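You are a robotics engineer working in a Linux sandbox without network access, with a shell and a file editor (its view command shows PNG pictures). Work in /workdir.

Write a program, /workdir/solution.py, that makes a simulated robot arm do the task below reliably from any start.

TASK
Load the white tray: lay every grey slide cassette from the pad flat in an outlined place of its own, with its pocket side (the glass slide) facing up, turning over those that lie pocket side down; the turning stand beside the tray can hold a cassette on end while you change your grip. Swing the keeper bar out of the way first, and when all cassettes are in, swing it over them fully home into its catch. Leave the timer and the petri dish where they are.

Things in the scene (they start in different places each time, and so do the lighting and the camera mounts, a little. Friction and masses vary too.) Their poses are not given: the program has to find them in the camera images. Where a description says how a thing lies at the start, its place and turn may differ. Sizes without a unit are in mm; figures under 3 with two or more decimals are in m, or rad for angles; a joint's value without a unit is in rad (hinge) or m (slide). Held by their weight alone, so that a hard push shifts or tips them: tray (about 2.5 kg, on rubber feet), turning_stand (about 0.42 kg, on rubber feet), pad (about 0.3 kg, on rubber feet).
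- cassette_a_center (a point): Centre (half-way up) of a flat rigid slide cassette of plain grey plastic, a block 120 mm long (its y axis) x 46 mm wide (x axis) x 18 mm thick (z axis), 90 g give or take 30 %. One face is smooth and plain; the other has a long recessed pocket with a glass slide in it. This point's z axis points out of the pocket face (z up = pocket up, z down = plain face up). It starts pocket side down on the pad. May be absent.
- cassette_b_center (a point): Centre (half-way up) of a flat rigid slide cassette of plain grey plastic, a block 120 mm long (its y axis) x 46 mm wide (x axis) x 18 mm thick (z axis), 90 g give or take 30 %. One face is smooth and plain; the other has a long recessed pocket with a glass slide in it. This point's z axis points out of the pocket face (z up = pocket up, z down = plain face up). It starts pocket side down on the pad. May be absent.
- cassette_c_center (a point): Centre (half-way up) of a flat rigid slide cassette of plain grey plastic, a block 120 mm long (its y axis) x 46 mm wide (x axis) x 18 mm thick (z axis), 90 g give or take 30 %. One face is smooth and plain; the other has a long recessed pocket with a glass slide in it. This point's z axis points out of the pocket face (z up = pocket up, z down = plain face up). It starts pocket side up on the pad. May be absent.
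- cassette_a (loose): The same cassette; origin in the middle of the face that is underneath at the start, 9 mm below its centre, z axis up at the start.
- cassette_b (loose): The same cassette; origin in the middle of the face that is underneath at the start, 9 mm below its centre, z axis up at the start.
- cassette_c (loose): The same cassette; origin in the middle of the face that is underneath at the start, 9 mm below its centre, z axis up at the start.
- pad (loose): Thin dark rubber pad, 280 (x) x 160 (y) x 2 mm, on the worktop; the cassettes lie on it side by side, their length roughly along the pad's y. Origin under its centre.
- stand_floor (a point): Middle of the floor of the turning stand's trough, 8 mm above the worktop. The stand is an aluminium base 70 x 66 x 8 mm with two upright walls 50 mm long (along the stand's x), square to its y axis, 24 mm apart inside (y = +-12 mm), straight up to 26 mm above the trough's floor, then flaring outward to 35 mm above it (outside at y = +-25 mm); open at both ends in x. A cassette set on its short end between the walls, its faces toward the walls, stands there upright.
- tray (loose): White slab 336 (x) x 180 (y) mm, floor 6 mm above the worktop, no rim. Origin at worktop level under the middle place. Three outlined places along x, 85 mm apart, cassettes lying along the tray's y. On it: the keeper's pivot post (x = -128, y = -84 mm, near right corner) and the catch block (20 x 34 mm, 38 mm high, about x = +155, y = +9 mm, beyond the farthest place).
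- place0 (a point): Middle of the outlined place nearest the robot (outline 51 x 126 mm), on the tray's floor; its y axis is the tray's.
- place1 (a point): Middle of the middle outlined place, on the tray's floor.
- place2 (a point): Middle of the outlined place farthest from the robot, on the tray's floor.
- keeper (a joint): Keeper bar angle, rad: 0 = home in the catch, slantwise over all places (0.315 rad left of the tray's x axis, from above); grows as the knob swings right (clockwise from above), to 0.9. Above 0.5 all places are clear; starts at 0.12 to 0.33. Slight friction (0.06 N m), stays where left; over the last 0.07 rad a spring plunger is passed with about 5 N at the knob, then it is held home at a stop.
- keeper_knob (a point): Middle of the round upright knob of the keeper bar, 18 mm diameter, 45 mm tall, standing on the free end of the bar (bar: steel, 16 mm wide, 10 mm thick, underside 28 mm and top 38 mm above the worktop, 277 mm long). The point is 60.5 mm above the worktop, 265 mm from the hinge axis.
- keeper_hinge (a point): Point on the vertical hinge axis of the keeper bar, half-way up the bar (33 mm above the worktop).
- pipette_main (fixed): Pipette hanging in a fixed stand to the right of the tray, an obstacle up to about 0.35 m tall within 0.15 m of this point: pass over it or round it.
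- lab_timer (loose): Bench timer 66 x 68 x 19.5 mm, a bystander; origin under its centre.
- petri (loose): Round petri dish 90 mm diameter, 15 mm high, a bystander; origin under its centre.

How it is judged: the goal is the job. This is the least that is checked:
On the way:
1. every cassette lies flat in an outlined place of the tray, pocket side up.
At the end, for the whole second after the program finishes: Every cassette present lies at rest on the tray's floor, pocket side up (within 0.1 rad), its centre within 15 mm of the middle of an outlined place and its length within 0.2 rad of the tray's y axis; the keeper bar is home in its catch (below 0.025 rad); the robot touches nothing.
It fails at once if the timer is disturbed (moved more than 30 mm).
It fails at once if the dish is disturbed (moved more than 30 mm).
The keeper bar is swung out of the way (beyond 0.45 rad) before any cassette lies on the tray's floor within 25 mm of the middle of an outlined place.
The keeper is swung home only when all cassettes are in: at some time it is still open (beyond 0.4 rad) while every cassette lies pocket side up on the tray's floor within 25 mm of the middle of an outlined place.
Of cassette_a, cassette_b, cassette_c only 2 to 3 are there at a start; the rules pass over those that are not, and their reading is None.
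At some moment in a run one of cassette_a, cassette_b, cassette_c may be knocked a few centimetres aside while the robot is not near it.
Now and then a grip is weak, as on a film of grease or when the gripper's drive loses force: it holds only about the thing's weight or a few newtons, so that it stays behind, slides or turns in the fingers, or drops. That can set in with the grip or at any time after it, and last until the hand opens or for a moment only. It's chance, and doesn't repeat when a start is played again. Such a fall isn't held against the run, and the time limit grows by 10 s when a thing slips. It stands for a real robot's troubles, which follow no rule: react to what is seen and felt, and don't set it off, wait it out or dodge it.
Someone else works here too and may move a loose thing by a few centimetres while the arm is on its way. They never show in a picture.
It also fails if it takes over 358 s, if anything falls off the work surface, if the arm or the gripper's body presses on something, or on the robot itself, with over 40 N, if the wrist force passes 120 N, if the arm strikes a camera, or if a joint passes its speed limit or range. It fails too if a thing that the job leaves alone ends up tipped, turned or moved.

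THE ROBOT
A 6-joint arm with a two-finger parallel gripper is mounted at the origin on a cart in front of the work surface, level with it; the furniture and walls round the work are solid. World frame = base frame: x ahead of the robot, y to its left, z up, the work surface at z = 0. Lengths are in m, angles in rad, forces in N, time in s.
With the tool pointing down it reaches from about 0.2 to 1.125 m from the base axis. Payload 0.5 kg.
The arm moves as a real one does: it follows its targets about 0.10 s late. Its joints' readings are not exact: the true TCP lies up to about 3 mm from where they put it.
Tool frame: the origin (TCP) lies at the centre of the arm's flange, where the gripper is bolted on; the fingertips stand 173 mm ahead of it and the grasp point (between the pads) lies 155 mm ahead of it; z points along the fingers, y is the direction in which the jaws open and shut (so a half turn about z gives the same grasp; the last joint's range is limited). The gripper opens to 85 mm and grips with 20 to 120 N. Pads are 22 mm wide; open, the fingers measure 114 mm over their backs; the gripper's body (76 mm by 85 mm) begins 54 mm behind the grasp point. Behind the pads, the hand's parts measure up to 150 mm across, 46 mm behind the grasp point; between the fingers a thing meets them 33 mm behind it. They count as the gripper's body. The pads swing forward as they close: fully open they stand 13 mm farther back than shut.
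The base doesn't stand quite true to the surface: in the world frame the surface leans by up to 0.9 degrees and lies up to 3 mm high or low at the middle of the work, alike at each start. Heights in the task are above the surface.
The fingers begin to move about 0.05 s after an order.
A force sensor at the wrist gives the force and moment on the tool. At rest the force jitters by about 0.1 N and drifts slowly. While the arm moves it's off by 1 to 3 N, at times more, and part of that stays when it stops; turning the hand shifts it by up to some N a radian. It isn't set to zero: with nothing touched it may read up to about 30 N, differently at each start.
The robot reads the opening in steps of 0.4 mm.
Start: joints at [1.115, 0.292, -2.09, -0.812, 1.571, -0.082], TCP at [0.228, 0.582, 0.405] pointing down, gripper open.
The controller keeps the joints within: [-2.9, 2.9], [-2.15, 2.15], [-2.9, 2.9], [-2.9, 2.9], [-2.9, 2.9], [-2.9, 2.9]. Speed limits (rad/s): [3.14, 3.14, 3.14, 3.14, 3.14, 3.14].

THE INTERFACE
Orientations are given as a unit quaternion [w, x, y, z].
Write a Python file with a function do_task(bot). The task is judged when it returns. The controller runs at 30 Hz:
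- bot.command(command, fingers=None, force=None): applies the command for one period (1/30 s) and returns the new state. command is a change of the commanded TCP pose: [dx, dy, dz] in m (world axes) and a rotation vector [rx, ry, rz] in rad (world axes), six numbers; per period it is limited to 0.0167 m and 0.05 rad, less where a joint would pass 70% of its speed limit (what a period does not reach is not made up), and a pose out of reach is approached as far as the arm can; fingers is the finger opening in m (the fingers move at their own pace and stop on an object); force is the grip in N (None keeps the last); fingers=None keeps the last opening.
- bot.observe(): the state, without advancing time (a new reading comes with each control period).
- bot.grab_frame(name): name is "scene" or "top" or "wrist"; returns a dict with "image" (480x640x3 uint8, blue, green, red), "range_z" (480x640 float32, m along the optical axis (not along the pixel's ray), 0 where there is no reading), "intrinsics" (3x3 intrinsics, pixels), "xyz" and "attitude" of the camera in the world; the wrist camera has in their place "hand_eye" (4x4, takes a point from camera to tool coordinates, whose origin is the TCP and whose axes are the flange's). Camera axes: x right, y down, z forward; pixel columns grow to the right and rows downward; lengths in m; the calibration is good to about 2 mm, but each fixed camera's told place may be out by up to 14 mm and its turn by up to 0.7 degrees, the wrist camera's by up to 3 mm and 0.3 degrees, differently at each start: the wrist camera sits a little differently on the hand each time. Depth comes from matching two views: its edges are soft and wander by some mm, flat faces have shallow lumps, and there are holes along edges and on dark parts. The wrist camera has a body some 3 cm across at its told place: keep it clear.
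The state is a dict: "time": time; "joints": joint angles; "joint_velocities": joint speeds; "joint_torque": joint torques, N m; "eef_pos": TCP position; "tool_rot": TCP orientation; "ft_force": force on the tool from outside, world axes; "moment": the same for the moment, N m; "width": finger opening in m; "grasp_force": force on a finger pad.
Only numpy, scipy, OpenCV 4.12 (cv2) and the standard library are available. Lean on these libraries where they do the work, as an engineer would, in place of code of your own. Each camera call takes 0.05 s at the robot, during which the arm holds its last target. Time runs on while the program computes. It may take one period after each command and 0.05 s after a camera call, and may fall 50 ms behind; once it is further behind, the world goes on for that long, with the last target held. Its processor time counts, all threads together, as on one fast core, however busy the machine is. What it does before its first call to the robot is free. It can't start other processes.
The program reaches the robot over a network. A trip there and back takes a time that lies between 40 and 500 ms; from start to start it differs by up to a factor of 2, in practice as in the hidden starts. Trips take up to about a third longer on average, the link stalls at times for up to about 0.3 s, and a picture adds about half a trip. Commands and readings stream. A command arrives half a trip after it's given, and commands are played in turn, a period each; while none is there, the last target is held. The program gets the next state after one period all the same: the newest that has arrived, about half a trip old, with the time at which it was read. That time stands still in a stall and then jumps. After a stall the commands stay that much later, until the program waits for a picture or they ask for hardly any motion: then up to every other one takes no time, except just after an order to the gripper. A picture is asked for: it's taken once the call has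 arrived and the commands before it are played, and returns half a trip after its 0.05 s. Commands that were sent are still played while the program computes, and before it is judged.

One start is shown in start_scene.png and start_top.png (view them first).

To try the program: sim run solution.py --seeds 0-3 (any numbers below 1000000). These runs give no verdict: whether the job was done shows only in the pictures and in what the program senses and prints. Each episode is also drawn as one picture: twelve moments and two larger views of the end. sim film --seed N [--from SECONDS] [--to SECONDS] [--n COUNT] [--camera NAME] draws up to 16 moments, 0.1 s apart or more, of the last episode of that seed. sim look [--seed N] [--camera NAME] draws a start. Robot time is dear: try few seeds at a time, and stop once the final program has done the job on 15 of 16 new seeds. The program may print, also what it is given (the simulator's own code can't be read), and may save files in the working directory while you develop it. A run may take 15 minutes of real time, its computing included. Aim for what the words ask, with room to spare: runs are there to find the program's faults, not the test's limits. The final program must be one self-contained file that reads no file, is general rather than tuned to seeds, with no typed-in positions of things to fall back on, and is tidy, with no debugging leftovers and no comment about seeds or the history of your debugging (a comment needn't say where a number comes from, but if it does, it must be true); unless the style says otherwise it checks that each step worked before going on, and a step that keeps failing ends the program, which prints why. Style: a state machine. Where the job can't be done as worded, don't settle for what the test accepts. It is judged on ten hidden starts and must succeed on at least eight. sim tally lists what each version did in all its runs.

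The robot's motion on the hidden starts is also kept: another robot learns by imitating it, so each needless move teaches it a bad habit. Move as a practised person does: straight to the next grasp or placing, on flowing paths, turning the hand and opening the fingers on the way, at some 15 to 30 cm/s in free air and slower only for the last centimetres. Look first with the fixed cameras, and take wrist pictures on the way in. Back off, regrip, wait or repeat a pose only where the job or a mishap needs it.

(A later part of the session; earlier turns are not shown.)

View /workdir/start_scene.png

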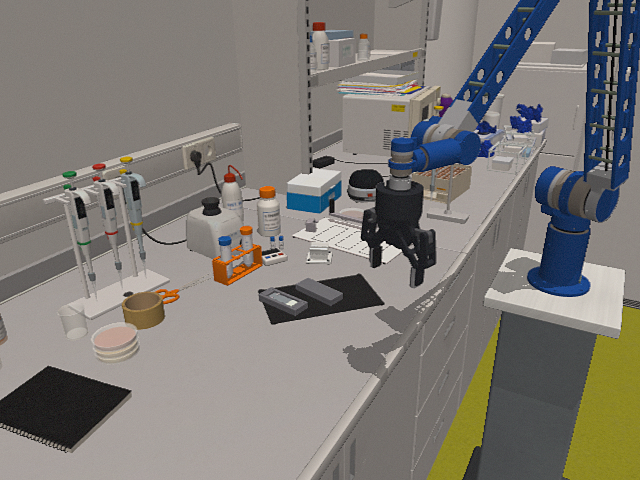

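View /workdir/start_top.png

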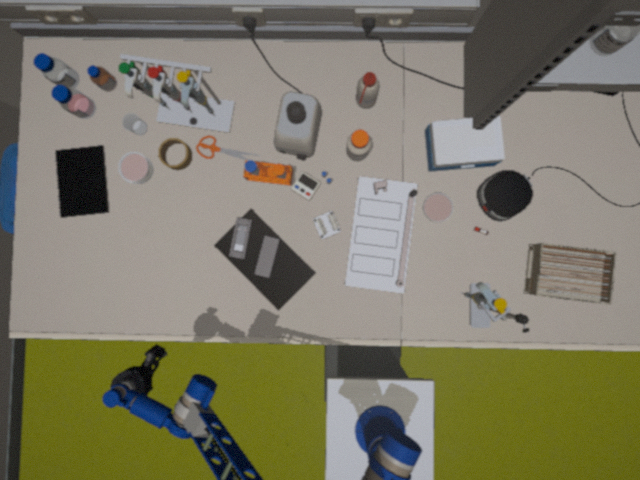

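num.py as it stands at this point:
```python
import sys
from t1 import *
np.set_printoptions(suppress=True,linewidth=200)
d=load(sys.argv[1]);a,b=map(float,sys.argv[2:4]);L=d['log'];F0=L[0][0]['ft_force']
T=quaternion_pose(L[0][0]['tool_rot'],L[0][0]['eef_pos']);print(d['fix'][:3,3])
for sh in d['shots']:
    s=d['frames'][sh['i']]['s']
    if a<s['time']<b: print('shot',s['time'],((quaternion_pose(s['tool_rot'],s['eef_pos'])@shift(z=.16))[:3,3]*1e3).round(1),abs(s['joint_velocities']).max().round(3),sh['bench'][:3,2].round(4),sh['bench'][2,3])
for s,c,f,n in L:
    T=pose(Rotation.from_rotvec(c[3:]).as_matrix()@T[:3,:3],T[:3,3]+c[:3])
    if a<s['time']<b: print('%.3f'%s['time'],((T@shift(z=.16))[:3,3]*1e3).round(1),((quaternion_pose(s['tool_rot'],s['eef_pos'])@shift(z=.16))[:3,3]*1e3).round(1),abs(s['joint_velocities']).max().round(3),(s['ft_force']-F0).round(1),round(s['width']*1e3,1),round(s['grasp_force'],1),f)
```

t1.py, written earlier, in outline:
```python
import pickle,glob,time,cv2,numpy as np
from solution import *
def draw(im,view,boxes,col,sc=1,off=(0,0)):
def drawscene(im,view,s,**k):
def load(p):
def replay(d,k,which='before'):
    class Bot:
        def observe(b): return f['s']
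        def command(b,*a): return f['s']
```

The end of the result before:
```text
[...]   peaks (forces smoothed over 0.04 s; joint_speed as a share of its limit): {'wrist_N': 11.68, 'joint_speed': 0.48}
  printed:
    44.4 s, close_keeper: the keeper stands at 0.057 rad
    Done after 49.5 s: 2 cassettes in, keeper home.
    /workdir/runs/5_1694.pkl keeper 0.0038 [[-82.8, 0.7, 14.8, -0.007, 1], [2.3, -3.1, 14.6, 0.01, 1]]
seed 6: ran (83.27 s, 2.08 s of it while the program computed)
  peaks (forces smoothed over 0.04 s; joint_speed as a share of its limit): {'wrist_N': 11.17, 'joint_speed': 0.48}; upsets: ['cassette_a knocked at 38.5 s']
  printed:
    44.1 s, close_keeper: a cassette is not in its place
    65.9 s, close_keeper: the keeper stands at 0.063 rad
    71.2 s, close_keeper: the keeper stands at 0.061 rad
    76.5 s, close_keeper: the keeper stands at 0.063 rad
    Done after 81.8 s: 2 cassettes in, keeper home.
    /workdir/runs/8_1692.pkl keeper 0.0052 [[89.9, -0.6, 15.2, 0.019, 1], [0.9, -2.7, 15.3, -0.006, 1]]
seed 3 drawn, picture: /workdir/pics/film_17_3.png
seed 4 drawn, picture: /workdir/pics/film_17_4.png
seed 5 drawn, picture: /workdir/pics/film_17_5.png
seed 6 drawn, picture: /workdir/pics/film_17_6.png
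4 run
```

```bash
cd /workdir; grep -n "^def \|^class \|^# ---" solution.py | awk '{printf "%s %s; ",$1,$2}'; echo; python3 show.py runs/5_* | tail -12; python3 num.py runs/5_* 39.5 43 | awk 'NR%2==0'; python3 show.py runs/7_* | head -14;python3 show.py runs/8_*
```

View /tmp/a.png

```text
45:class Mishap(Exception):; 53:class Bump(Exception):; 57:class Dropped(Exception):; 61:# ----------------------------------------------------------------; 63:def pose(rotation=None,; 71:def shift(x=0.0,; 75:def planar(x,; 80:def twist(six):; 84:def quaternion_pose(quaternion,; 92:def apply(T,; 96:def yaw_of(T):; 100:def wrap(angle):; 104:def distance(A,; 108:def angle_between(A,; 112:def lattice(*axes):; 116:def hand_coordinates(T):; 124:def hand_poses(coordinates):; 135:def box_distance(points,; 146:def moved(T,; 150:# ----------------------------------------------------------------; 152:def slab(half_x,; 169:def skin(boxes):; 186:def over_pocket(points):; 190:def fingertip(opening):; 195:def hand_spheres(opening):; 208:def solve_arm(hands):; 234:def reachable(hands):; 239:def travel_times(starts,; 248:# ----------------------------------------------------------------; 250:class HeightMap:; 309:class Clutter:; 327:class View:; 386:def thin(rows,; 390:def robust_fit(residuals,; 398:def camera_offset(frame,; 417:def fit_on_bench(points,; 425:def beyond_tray(points,; 430:def locate_tray(view,; 442:def measure_keeper(points,; 456:def locate_stand(view,; 475:def skin_depths(view,; 487:def support(view,; 494:def largest_face(points,; 513:def cassette_guesses(points,; 528:def fit_cassette(points,; 535:def stands_alone(view,; 544:def detect_cassettes(view,; 580:def pocket_side(view,; 594:# ----------------------------------------------------------------; 597:class Cassette:; 603:class Scene:; 770:# ----------------------------------------------------------------; 778:def all_grasps():; 801:def targets_for(scene,; 817:def best_opening(scene,; 829:def room_to_grip(scene,; 834:def room_to_put(scene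,; 843:def imagined(cassette,; 851:def options_for(scene,; 856:def onward_cost(scene,; 863:def best_plan(scene,; 901:def plan_move(scene,; 905:def plan_push(scene,; 931:def route(scene,; 953:def pick_lookout(plan):; 959:def put_lookout(plan,; 971:def overview(scene,; 980:def knob_hand(scene,; 985:def knob_style(scene,; 998:# ----------------------------------------------------------------; 1000:class Arm:; 1143:# ----------------------------------------------------------------; 1145:class Job:; 1403:def do_task(bot):; 
21.2 carry 
24.7 set_down [441.  135.5  97.5] [110.  55.  -0.] open 0.068 stand
26.3 reach [449.6 118.7  96. ] [110. -55.   0.] open 0.068 tray
29.3 grasp [446.7 117.4  95.8] [110. -55.  -0.] open 0.068 tray
30.8 carry 
33.4 set_down [479.1  -2.1  26.3] [88. 35. -0.] open 0.068 tray
34.7 inspect 
37.7 close_keeper 
44.4 PRINT 44.4 s, close_keeper: the keeper stands at 0.057 rad
44.4 close_keeper 
49.5 PRINT Done after 49.5 s: 2 cassettes in, keeper home.
49.5 PRINT /workdir/runs/5_1694.pkl keeper 0.0038 [[-82.8, 0.7, 14.8, -0.007, 1], [2.3, -3.1, 14.6, 0.01, 1]]
39.517 [ 684.4 -188.7   58.1] [ 685.4 -189.3   68.6] 0.134 [ 1.8 -0.7 -0.1] 44.9 0.0 None
39.592 [ 684.4 -188.7   58.1] [ 685.7 -189.4   63.5] 0.086 [ 2.3 -0.3 -0. ] 44.9 0.0 0.0
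39.650 [ 684.4 -188.7   58.1] [ 685.7 -189.4   61.2] 0.046 [ 1.9 -0.2 -0.4] 44.9 0.0 None
39.725 [ 684.4 -188.7   58.1] [ 685.8 -189.4   60.1] 0.013 [ 1.8 -0.6  0. ] 44.9 0.0 None
39.792 [ 684.4 -188.7   58.1] [ 685.9 -189.5   60. ] 0.002 [ 1.5 -0.7 -0. ] 37.8 0.0 None
39.850 [ 684.4 -188.7   58.1] [ 685.9 -189.5   60. ] 0.004 [ 1.6 -0.6 -0.3] 29.2 0.0 None
39.925 [ 684.4 -188.7   58.1] [ 686.  -189.5   60. ] 0.041 [ 1.7 -1.6  0.4] 18.1 0.3 None
39.992 [ 684.4 -188.7   58.1] [ 686.  -189.4   60. ] 0.004 [ 1.2 -0.7  1.6] 17.3 24.0 None
40.058 [ 684.4 -188.7   58.1] [ 686.  -189.4   60. ] 0.005 [ 1.  -0.6  1.6] 17.3 24.0 0.0195
40.117 [ 684.5 -188.4   58.1] [ 686.  -189.4   60.1] 0.003 [ 1.1 -0.7  1.6] 17.3 24.0 None
40.175 [ 684.9 -186.9   58.1] [ 686.  -189.4   60.1] 0.002 [ 1.1 -0.5  1.4] 17.3 24.0 None
40.250 [ 685.9 -182.9   58.2] [ 685.9 -189.4   60. ] 0.006 [ 1.4 -0.8 -0.3] 19.3 0.0 None
40.300 [ 687.6 -176.    58.3] [ 686.  -189.4   60. ] 0.007 [ 1.3 -0.7 -0. ] 19.3 0.0 None
40.383 [ 689.5 -167.2   58.4] [ 685.5 -189.    59.7] 0.082 [ 1.2 -1.7  0.1] 19.3 0.0 None
40.458 [ 691.3 -157.6   58.5] [ 686.1 -185.9   59.5] 0.167 [ 0.9 -1.8  0.3] 19.3 0.2 None
40.517 [ 692.8 -148.    58.6] [ 687.2 -180.9   59.5] 0.233 [ 1.5 -1.6  0.6] 19.3 0.2 None
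40.592 [ 693.9 -138.2   58.8] [ 689.3 -171.5   59.3] 0.28 [ 1.5 -1.7  0.6] 19.3 0.2 None
40.658 [ 694.6 -128.5   58.9] [ 691.1 -161.4   58.9] 0.3 [2.7 0.8 0.2] 19.3 0.1 None
40.725 [ 695.  -118.7   59.1] [ 692.7 -151.1   58.5] 0.301 [ 2.2 -0.6  0.3] 19.3 0.1 None
40.792 [ 695.  -108.9   59.2] [ 693.8 -140.9   57.9] 0.305 [ 1.9 -0.9  0.7] 19.3 0.1 None
40.858 [694.6 -99.2  59.4] [ 694.4 -130.9   57.1] 0.308 [ 2.  -1.5  0.6] 19.3 0.1 None
40.925 [693.9 -89.5  59.5] [ 694.6 -120.9   56.2] 0.309 [ 2.2 -0.8  0.8] 19.3 0.1 None
40.992 [693.  -80.3  59.6] [ 694.5 -111.    55.1] 0.31 [ 2.4 -1.3 -0.2] 19.3 0.1 None
41.058 [692.  -72.8  59.8] [ 693.9 -101.1   53.9] 0.309 [ 1.7 -1.2  1.3] 19.3 0.1 None
41.117 [691.1 -67.3  59.9] [693.  -92.5  52.8] 0.303 [ 0.9 -0.4  0.5] 19.3 0.1 None
41.183 [690.5 -63.6  59.9] [691.9 -83.1  52.4] 0.28 [ 1.2 -0.   0. ] 19.3 0.1 None
41.258 [690.  -60.9  60. ] [690.7 -73.9  52.9] 0.224 [ 1.5 -0.1 -0.9] 19.3 0.1 None
41.317 [689.4 -58.3  60. ] [690.1 -68.4  54.1] 0.17 [ 1.2 -0.5 -0.1] 19.3 0.1 None
41.392 [688.9 -55.7  60. ] [689.9 -63.6  56.2] 0.123 [1.5 0.2 0.1] 19.3 0.1 None
41.450 [688.3 -53.1  60.1] [689.9 -61.   57.6] 0.098 [ 1.5  0.2 -0.3] 19.3 0.1 None
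41.508 [687.6 -50.6  60.1] [689.8 -58.9  58.9] 0.088 [ 2.  -0.8 -0.3] 19.3 0.1 None
41.575 [687.  -48.   60.2] [689.5 -56.6  59.9] 0.087 [ 1.8 -1.3 -0.4] 19.3 0.1 None
41.658 [686.3 -45.4  60.2] [688.9 -54.4  60.6] 0.094 [ 4.1 -5.1 -5.3] 19.7 2.7 None
41.725 [685.7 -43.   60.3] [688.7 -53.7  60.6] 0.083 [ 5.6 -8.4 -6.4] 19.7 4.3 None
41.792 [685.1 -40.9  60.3] [688.1 -52.1  60.6] 0.083 [ 5.3 -8.3 -5.9] 19.7 4.3 None
41.858 [684.7 -39.5  60.3] [687.4 -50.1  60.7] 0.086 [ 4.8 -7.9 -5.6] 19.7 4.3 None
41.917 [684.5 -38.8  60.3] [686.8 -48.1  60.7] 0.082 [ 5.2 -7.8 -5.5] 19.7 4.3 None
41.983 [684.5 -38.6  60.3] [686.1 -45.9  60.7] 0.063 [ 4.8 -8.  -5.4] 19.7 4.3 None
42.050 [684.5 -38.6  60.3] [685.6 -44.2  60.7] 0.046 [ 4.9 -7.8 -5.3] 19.7 4.2 None
42.125 [684.5 -38.6  60.3] [685.2 -43.1  60.7] 0.019 [ 4.6 -8.3 -5.5] 19.7 4.2 None
42.183 [684.5 -38.6  60.3] [685.2 -42.7  60.7] 0.01 [ 4.4 -8.2 -5.4] 19.7 4.3 0.045
42.250 [684.5 -38.6  60.3] [685.1 -42.7  60.7] 0.003 [ 4.8 -8.  -5.6] 19.7 4.3 None
42.325 [684.5 -38.6  60.3] [685.1 -42.7  60.7] 0.003 [ 4.5 -8.2 -5.4] 19.7 4.3 None
42.383 [684.5 -38.6  60.3] [684.9 -41.3  60.7] 0.038 [ 1.5 -0.  -0.8] 25.6 0.0 None
42.458 [684.5 -38.6  60.3] [685.  -39.4  61.3] 0.026 [ 1.  -0.1 -0.6] 36.6 0.0 None
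42.500 [684.5 -38.6  60.4] [685.1 -38.8  61.6] 0.019 [ 1.2 -0.1 -0.4] 42.9 0.0 None
42.583 [684.5 -38.6  61.3] [685.2 -38.   61.9] 0.007 [ 1.3 -0.1 -0.2] 44.9 0.0 None
42.658 [684.5 -38.7  64.7] [685.3 -37.7  61.9] 0.006 [ 1.2 -0.2 -0.1] 44.9 0.0 None
42.717 [684.5 -38.8  71.5] [685.3 -37.5  62. ] 0.007 [ 1.4 -0.1 -0.1] 44.9 0.0 None
42.792 [684.4 -38.9  81.5] [685.5 -37.5  62.8] 0.031 [ 1.  -0.2 -0.4] 44.9 0.0 None
42.858 [682.6 -39.3  92.8] [685.  -37.4  65. ] 0.145 [ 1.  -0.  -1.2] 44.9 0.0 None
42.925 [677.  -40.  103.7] [683.8 -37.3  69.9] 0.219 [ 1.9 -0.2 -0.6] 44.9 0.0 None
42.992 [666.7 -41.2 113.7] [682.6 -37.1  78.2] 0.261 [ 1.7  0.5 -0.8] 44.9 0.0 None
0.0 survey 
0.0 open_keeper 
7.3 reach [370.  330.   16.1] [-0.  0.  0.] open 0.068 tray
10.8 grasp [383.6 320.4  16.3] [-3. -0.  0.] open 0.068 tray
12.4 carry 
14.8 set_down [542.9  44.2  19.9] [-87.  -0.   0.] open 0.068 tray
16.0 reach [445.  481.1  20.9] [ 85. -35.  -0.] open 0.068 stand
19.9 PRINT 19.9 s, reach: the cassette needs another grip
19.9 reach [507.6 466.3  20.7] [175. -35.   0.] open 0.068 stand
22.3 grasp [506.7 465.   20.7] [175. -35.  -0.] open 0.068 stand
23.7 carry 
26.4 set_down [541.2 236.7  98.4] [130.  46.   1.] open 0.068 stand
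27.9 reach [555.3 219.6  96. ] [129. -55.   0.] open 0.068 tray
30.7 grasp [556.2 218.7  95.8] [129. -55.   0.] open 0.068 tray
0.0 survey 
0.0 open_keeper 
7.5 reach [514.  458.   16.1] [-7.  0.  0.] open 0.068 tray
11.2 grasp [520.2 460.8  16.4] [-10.  -0.  -0.] open 0.06 tray
12.8 carry 
15.7 set_down [521.8  53.5  20.1] [-89.  -0.  -0.] open 0.068 tray
16.9 reach [432.1 390.4  20.8] [ -3. -35.   0.] open 0.068 stand
19.8 grasp [432.5 391.5  20.9] [ -3. -35.   0.] open 0.068 stand
21.5 carry 
24.4 set_down [565.7 232.7  97.4] [-49.  55.  -0.] open 0.068 stand
25.9 reach [555.7 247.7  96. ] [-49. -55.  -0.] open 0.068 tray
29.0 grasp [552.3 243.7  96.7] [-50. -55.   1.] open 0.068 tray
30.4 carry 
33.3 set_down [438.6  26.5  25.7] [-90.  35.  -0.] open 0.068 tray
34.6 inspect 
37.6 close_keeper 
44.1 PRINT 44.1 s, close_keeper: a cassette is not in its place
44.1 open_keeper 
48.9 reach [446.3  96.5  20.1] [-89.   0.   0.] open 0.055 tray
51.8 grasp [447.4  96.9  20.3] [-88.   0.   0.] open 0.055 tray
53.3 carry 
55.2 set_down [605.   41.4  20. ] [-87.   0.  -0.] open 0.06 tray
56.6 inspect 
59.3 close_keeper 
65.9 PRINT 65.9 s, close_keeper: the keeper stands at 0.063 rad
65.9 close_keeper 
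71.2 PRINT 71.2 s, close_keeper: the keeper stands at 0.061 rad
71.2 close_keeper 
76.5 PRINT 76.5 s, close_keeper: the keeper stands at 0.063 rad
76.5 close_keeper 
81.8 PRINT Done after 81.8 s: 2 cassettes in, keeper home.
81.8 PRINT /workdir/runs/8_1692.pkl keeper 0.0052 [[89.9, -0.6, 15.2, 0.019, 1], [0.9, -2.7, 15.3, -0.006, 1]]
```

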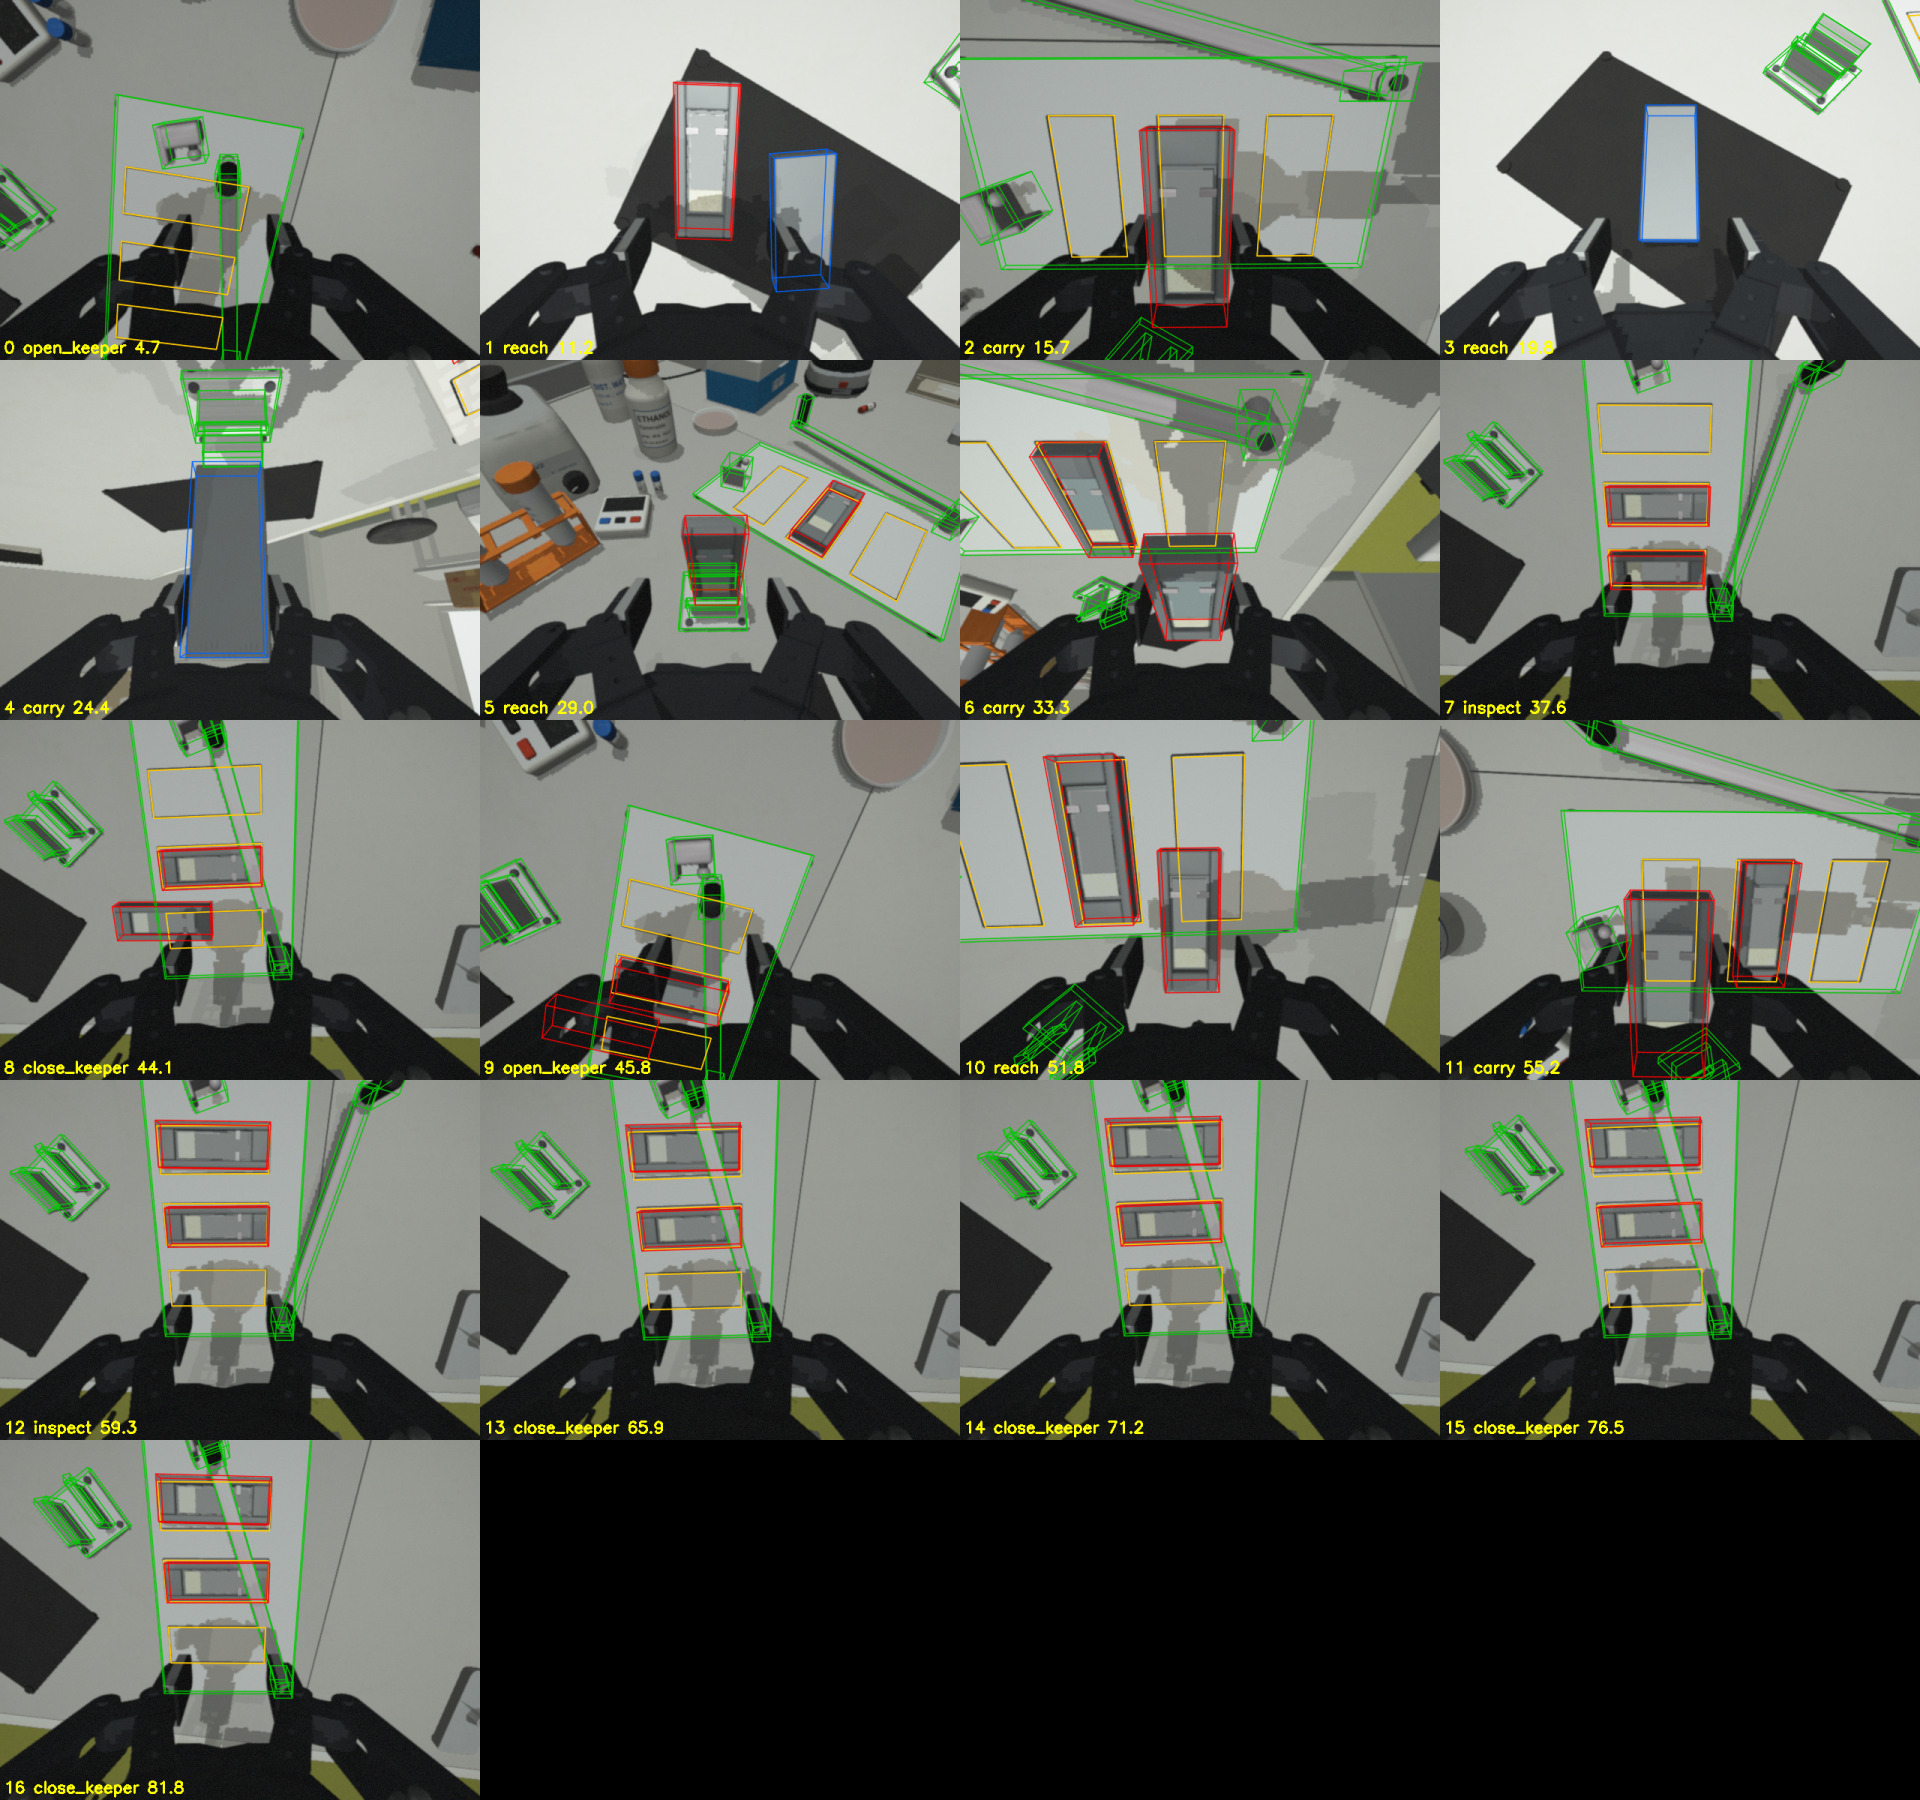

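```bash
cd /workdir; python3 show.py runs/7_* 0 9 >/dev/null; python3 - <<'E'
from t1 import *
np.set_printoptions(suppress=True,precision=3)
d=load(glob.glob('runs/7_*')[0])
for sh in d['shots'][:4]: print([(c[0][:3,3],c[0][:3,1]) for c in sh['before']['cassettes']])
E
python3 num.py runs/7_* 23 26.5 | awk 'NR%4==0'
```

View /tmp/a.png

```text
[(array([0.37 , 0.33 , 0.011]), array([-1.,  0.,  0.])), (array([0.47 , 0.478, 0.011]), array([ 0.991, -0.131,  0.   ]))]
[(array([0.37 , 0.33 , 0.011]), array([-1.,  0.,  0.])), (array([0.47 , 0.478, 0.011]), array([ 0.991, -0.131,  0.   ]))]
[(array([0.384, 0.32 , 0.011]), array([ 0.998, -0.061,  0.   ])), (array([0.447, 0.509, 0.011]), array([0.08 , 0.997, 0.002]))]
[(array([0.543, 0.044, 0.015]), array([ 0.046, -0.999,  0.   ])), (array([0.447, 0.509, 0.011]), array([0.08 , 0.997, 0.002]))]
23.050 [509.3 463.8  27.5] [515.5 463.5  37.9] 0.193 [ 1.7  0.  -0.5] 68.2 0.0 None
23.175 [507.5 464.   25. ] [510.4 464.   30.8] 0.118 [ 2.  -0.1 -1. ] 68.2 0.0 None
23.317 [507.2 464.   24.6] [507.6 464.4  26.9] 0.05 [ 2.1 -0.1 -0.7] 68.2 0.0 None
23.458 [507.2 464.   24.6] [507.1 464.5  26.1] 0.005 [ 1.8 -0.4 -0.6] 68.2 0.0 None
23.592 [507.2 464.   24.6] [507.2 464.5  26.1] 0.005 [ 2.  -0.1 -0.5] 50.0 0.0 None
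23.717 [507.2 464.   24.6] [507.6 464.8  26.4] 0.006 [ 3.  -1.8  5.6] 44.5 49.9 None
23.842 [507.2 464.   26.4] [507.6 464.8  26.4] 0.003 [ 3.  -1.9  5.7] 44.5 50.0 None
23.992 [507.3 463.7  37.8] [507.6 464.8  26.4] 0.005 [ 3.1 -2.   5.5] 44.5 50.0 None
24.125 [508.  459.8  55. ] [505.5 463.5  27.7] 0.193 [ 2.4 -0.1 -2.4] 44.5 49.3 None
24.258 [510.6 445.   67.2] [505.  462.5  43.3] 0.295 [ 2.2  0.6 -2.6] 44.5 49.3 None
24.392 [514.3 424.5  76.3] [507.2 455.4  60.9] 1.059 [ 2.1  0.8 -1.8] 44.5 49.2 None
24.525 [517.9 403.6  85.3] [509.7 436.6  71.4] 1.328 [ 1.4 -0.3 -1.4] 44.5 49.2 None
24.658 [521.6 382.7  94.3] [512.8 415.4  80.4] 1.215 [ 1.5  1.  -1.2] 44.5 49.1 None
24.792 [525.2 361.9 103.3] [516.7 394.2  89.4] 1.059 [ 1.8 -0.1  0.4] 45.7 6.8 None
24.925 [528.8 341.  112.3] [522.1 371.   98.3] 0.921 [ 1.3 -1.6 -0.8] 44.5 49.7 None
25.058 [532.4 320.1 121.3] [526.5 349.1 107.3] 1.02 [ 1.6 -1.3 -1.5] 44.5 49.7 None
25.192 [536.1 299.3 130.3] [530.3 328.  116.2] 1.086 [ 1.3  0.1 -0.8] 44.5 49.7 None
25.317 [539.6 278.9 139.1] [534.  308.6 126.3] 1.128 [ 0.7 -0.  -1.5] 44.5 49.7 None
25.450 [542.6 261.3 146.7] [538.2 288.4 139.1] 1.115 [ 0.2  0.8 -1.1] 44.5 49.7 None
25.592 [544.8 248.7 152.1] [542.3 268.9 149.7] 0.942 [ 1.3  0.2 -0.6] 44.5 49.7 None
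25.725 [546.  241.6 155.2] [544.6 254.4 155.8] 0.652 [-0.1  0.1 -0.7] 44.5 49.7 None
25.858 [546.4 239.3 156.2] [545.6 244.9 159.3] 0.348 [ 0.3 -0.3 -0.7] 44.5 49.7 None
25.975 [546.5 239.1 156.3] [545.7 240.8 160.3] 0.144 [ 0.2 -0.1 -0.2] 44.5 49.8 None
26.125 [546.5 239.1 156.3] [545.5 239.2 158.8] 0.025 [ 0.4  0.2 -0.3] 44.5 49.8 None
```

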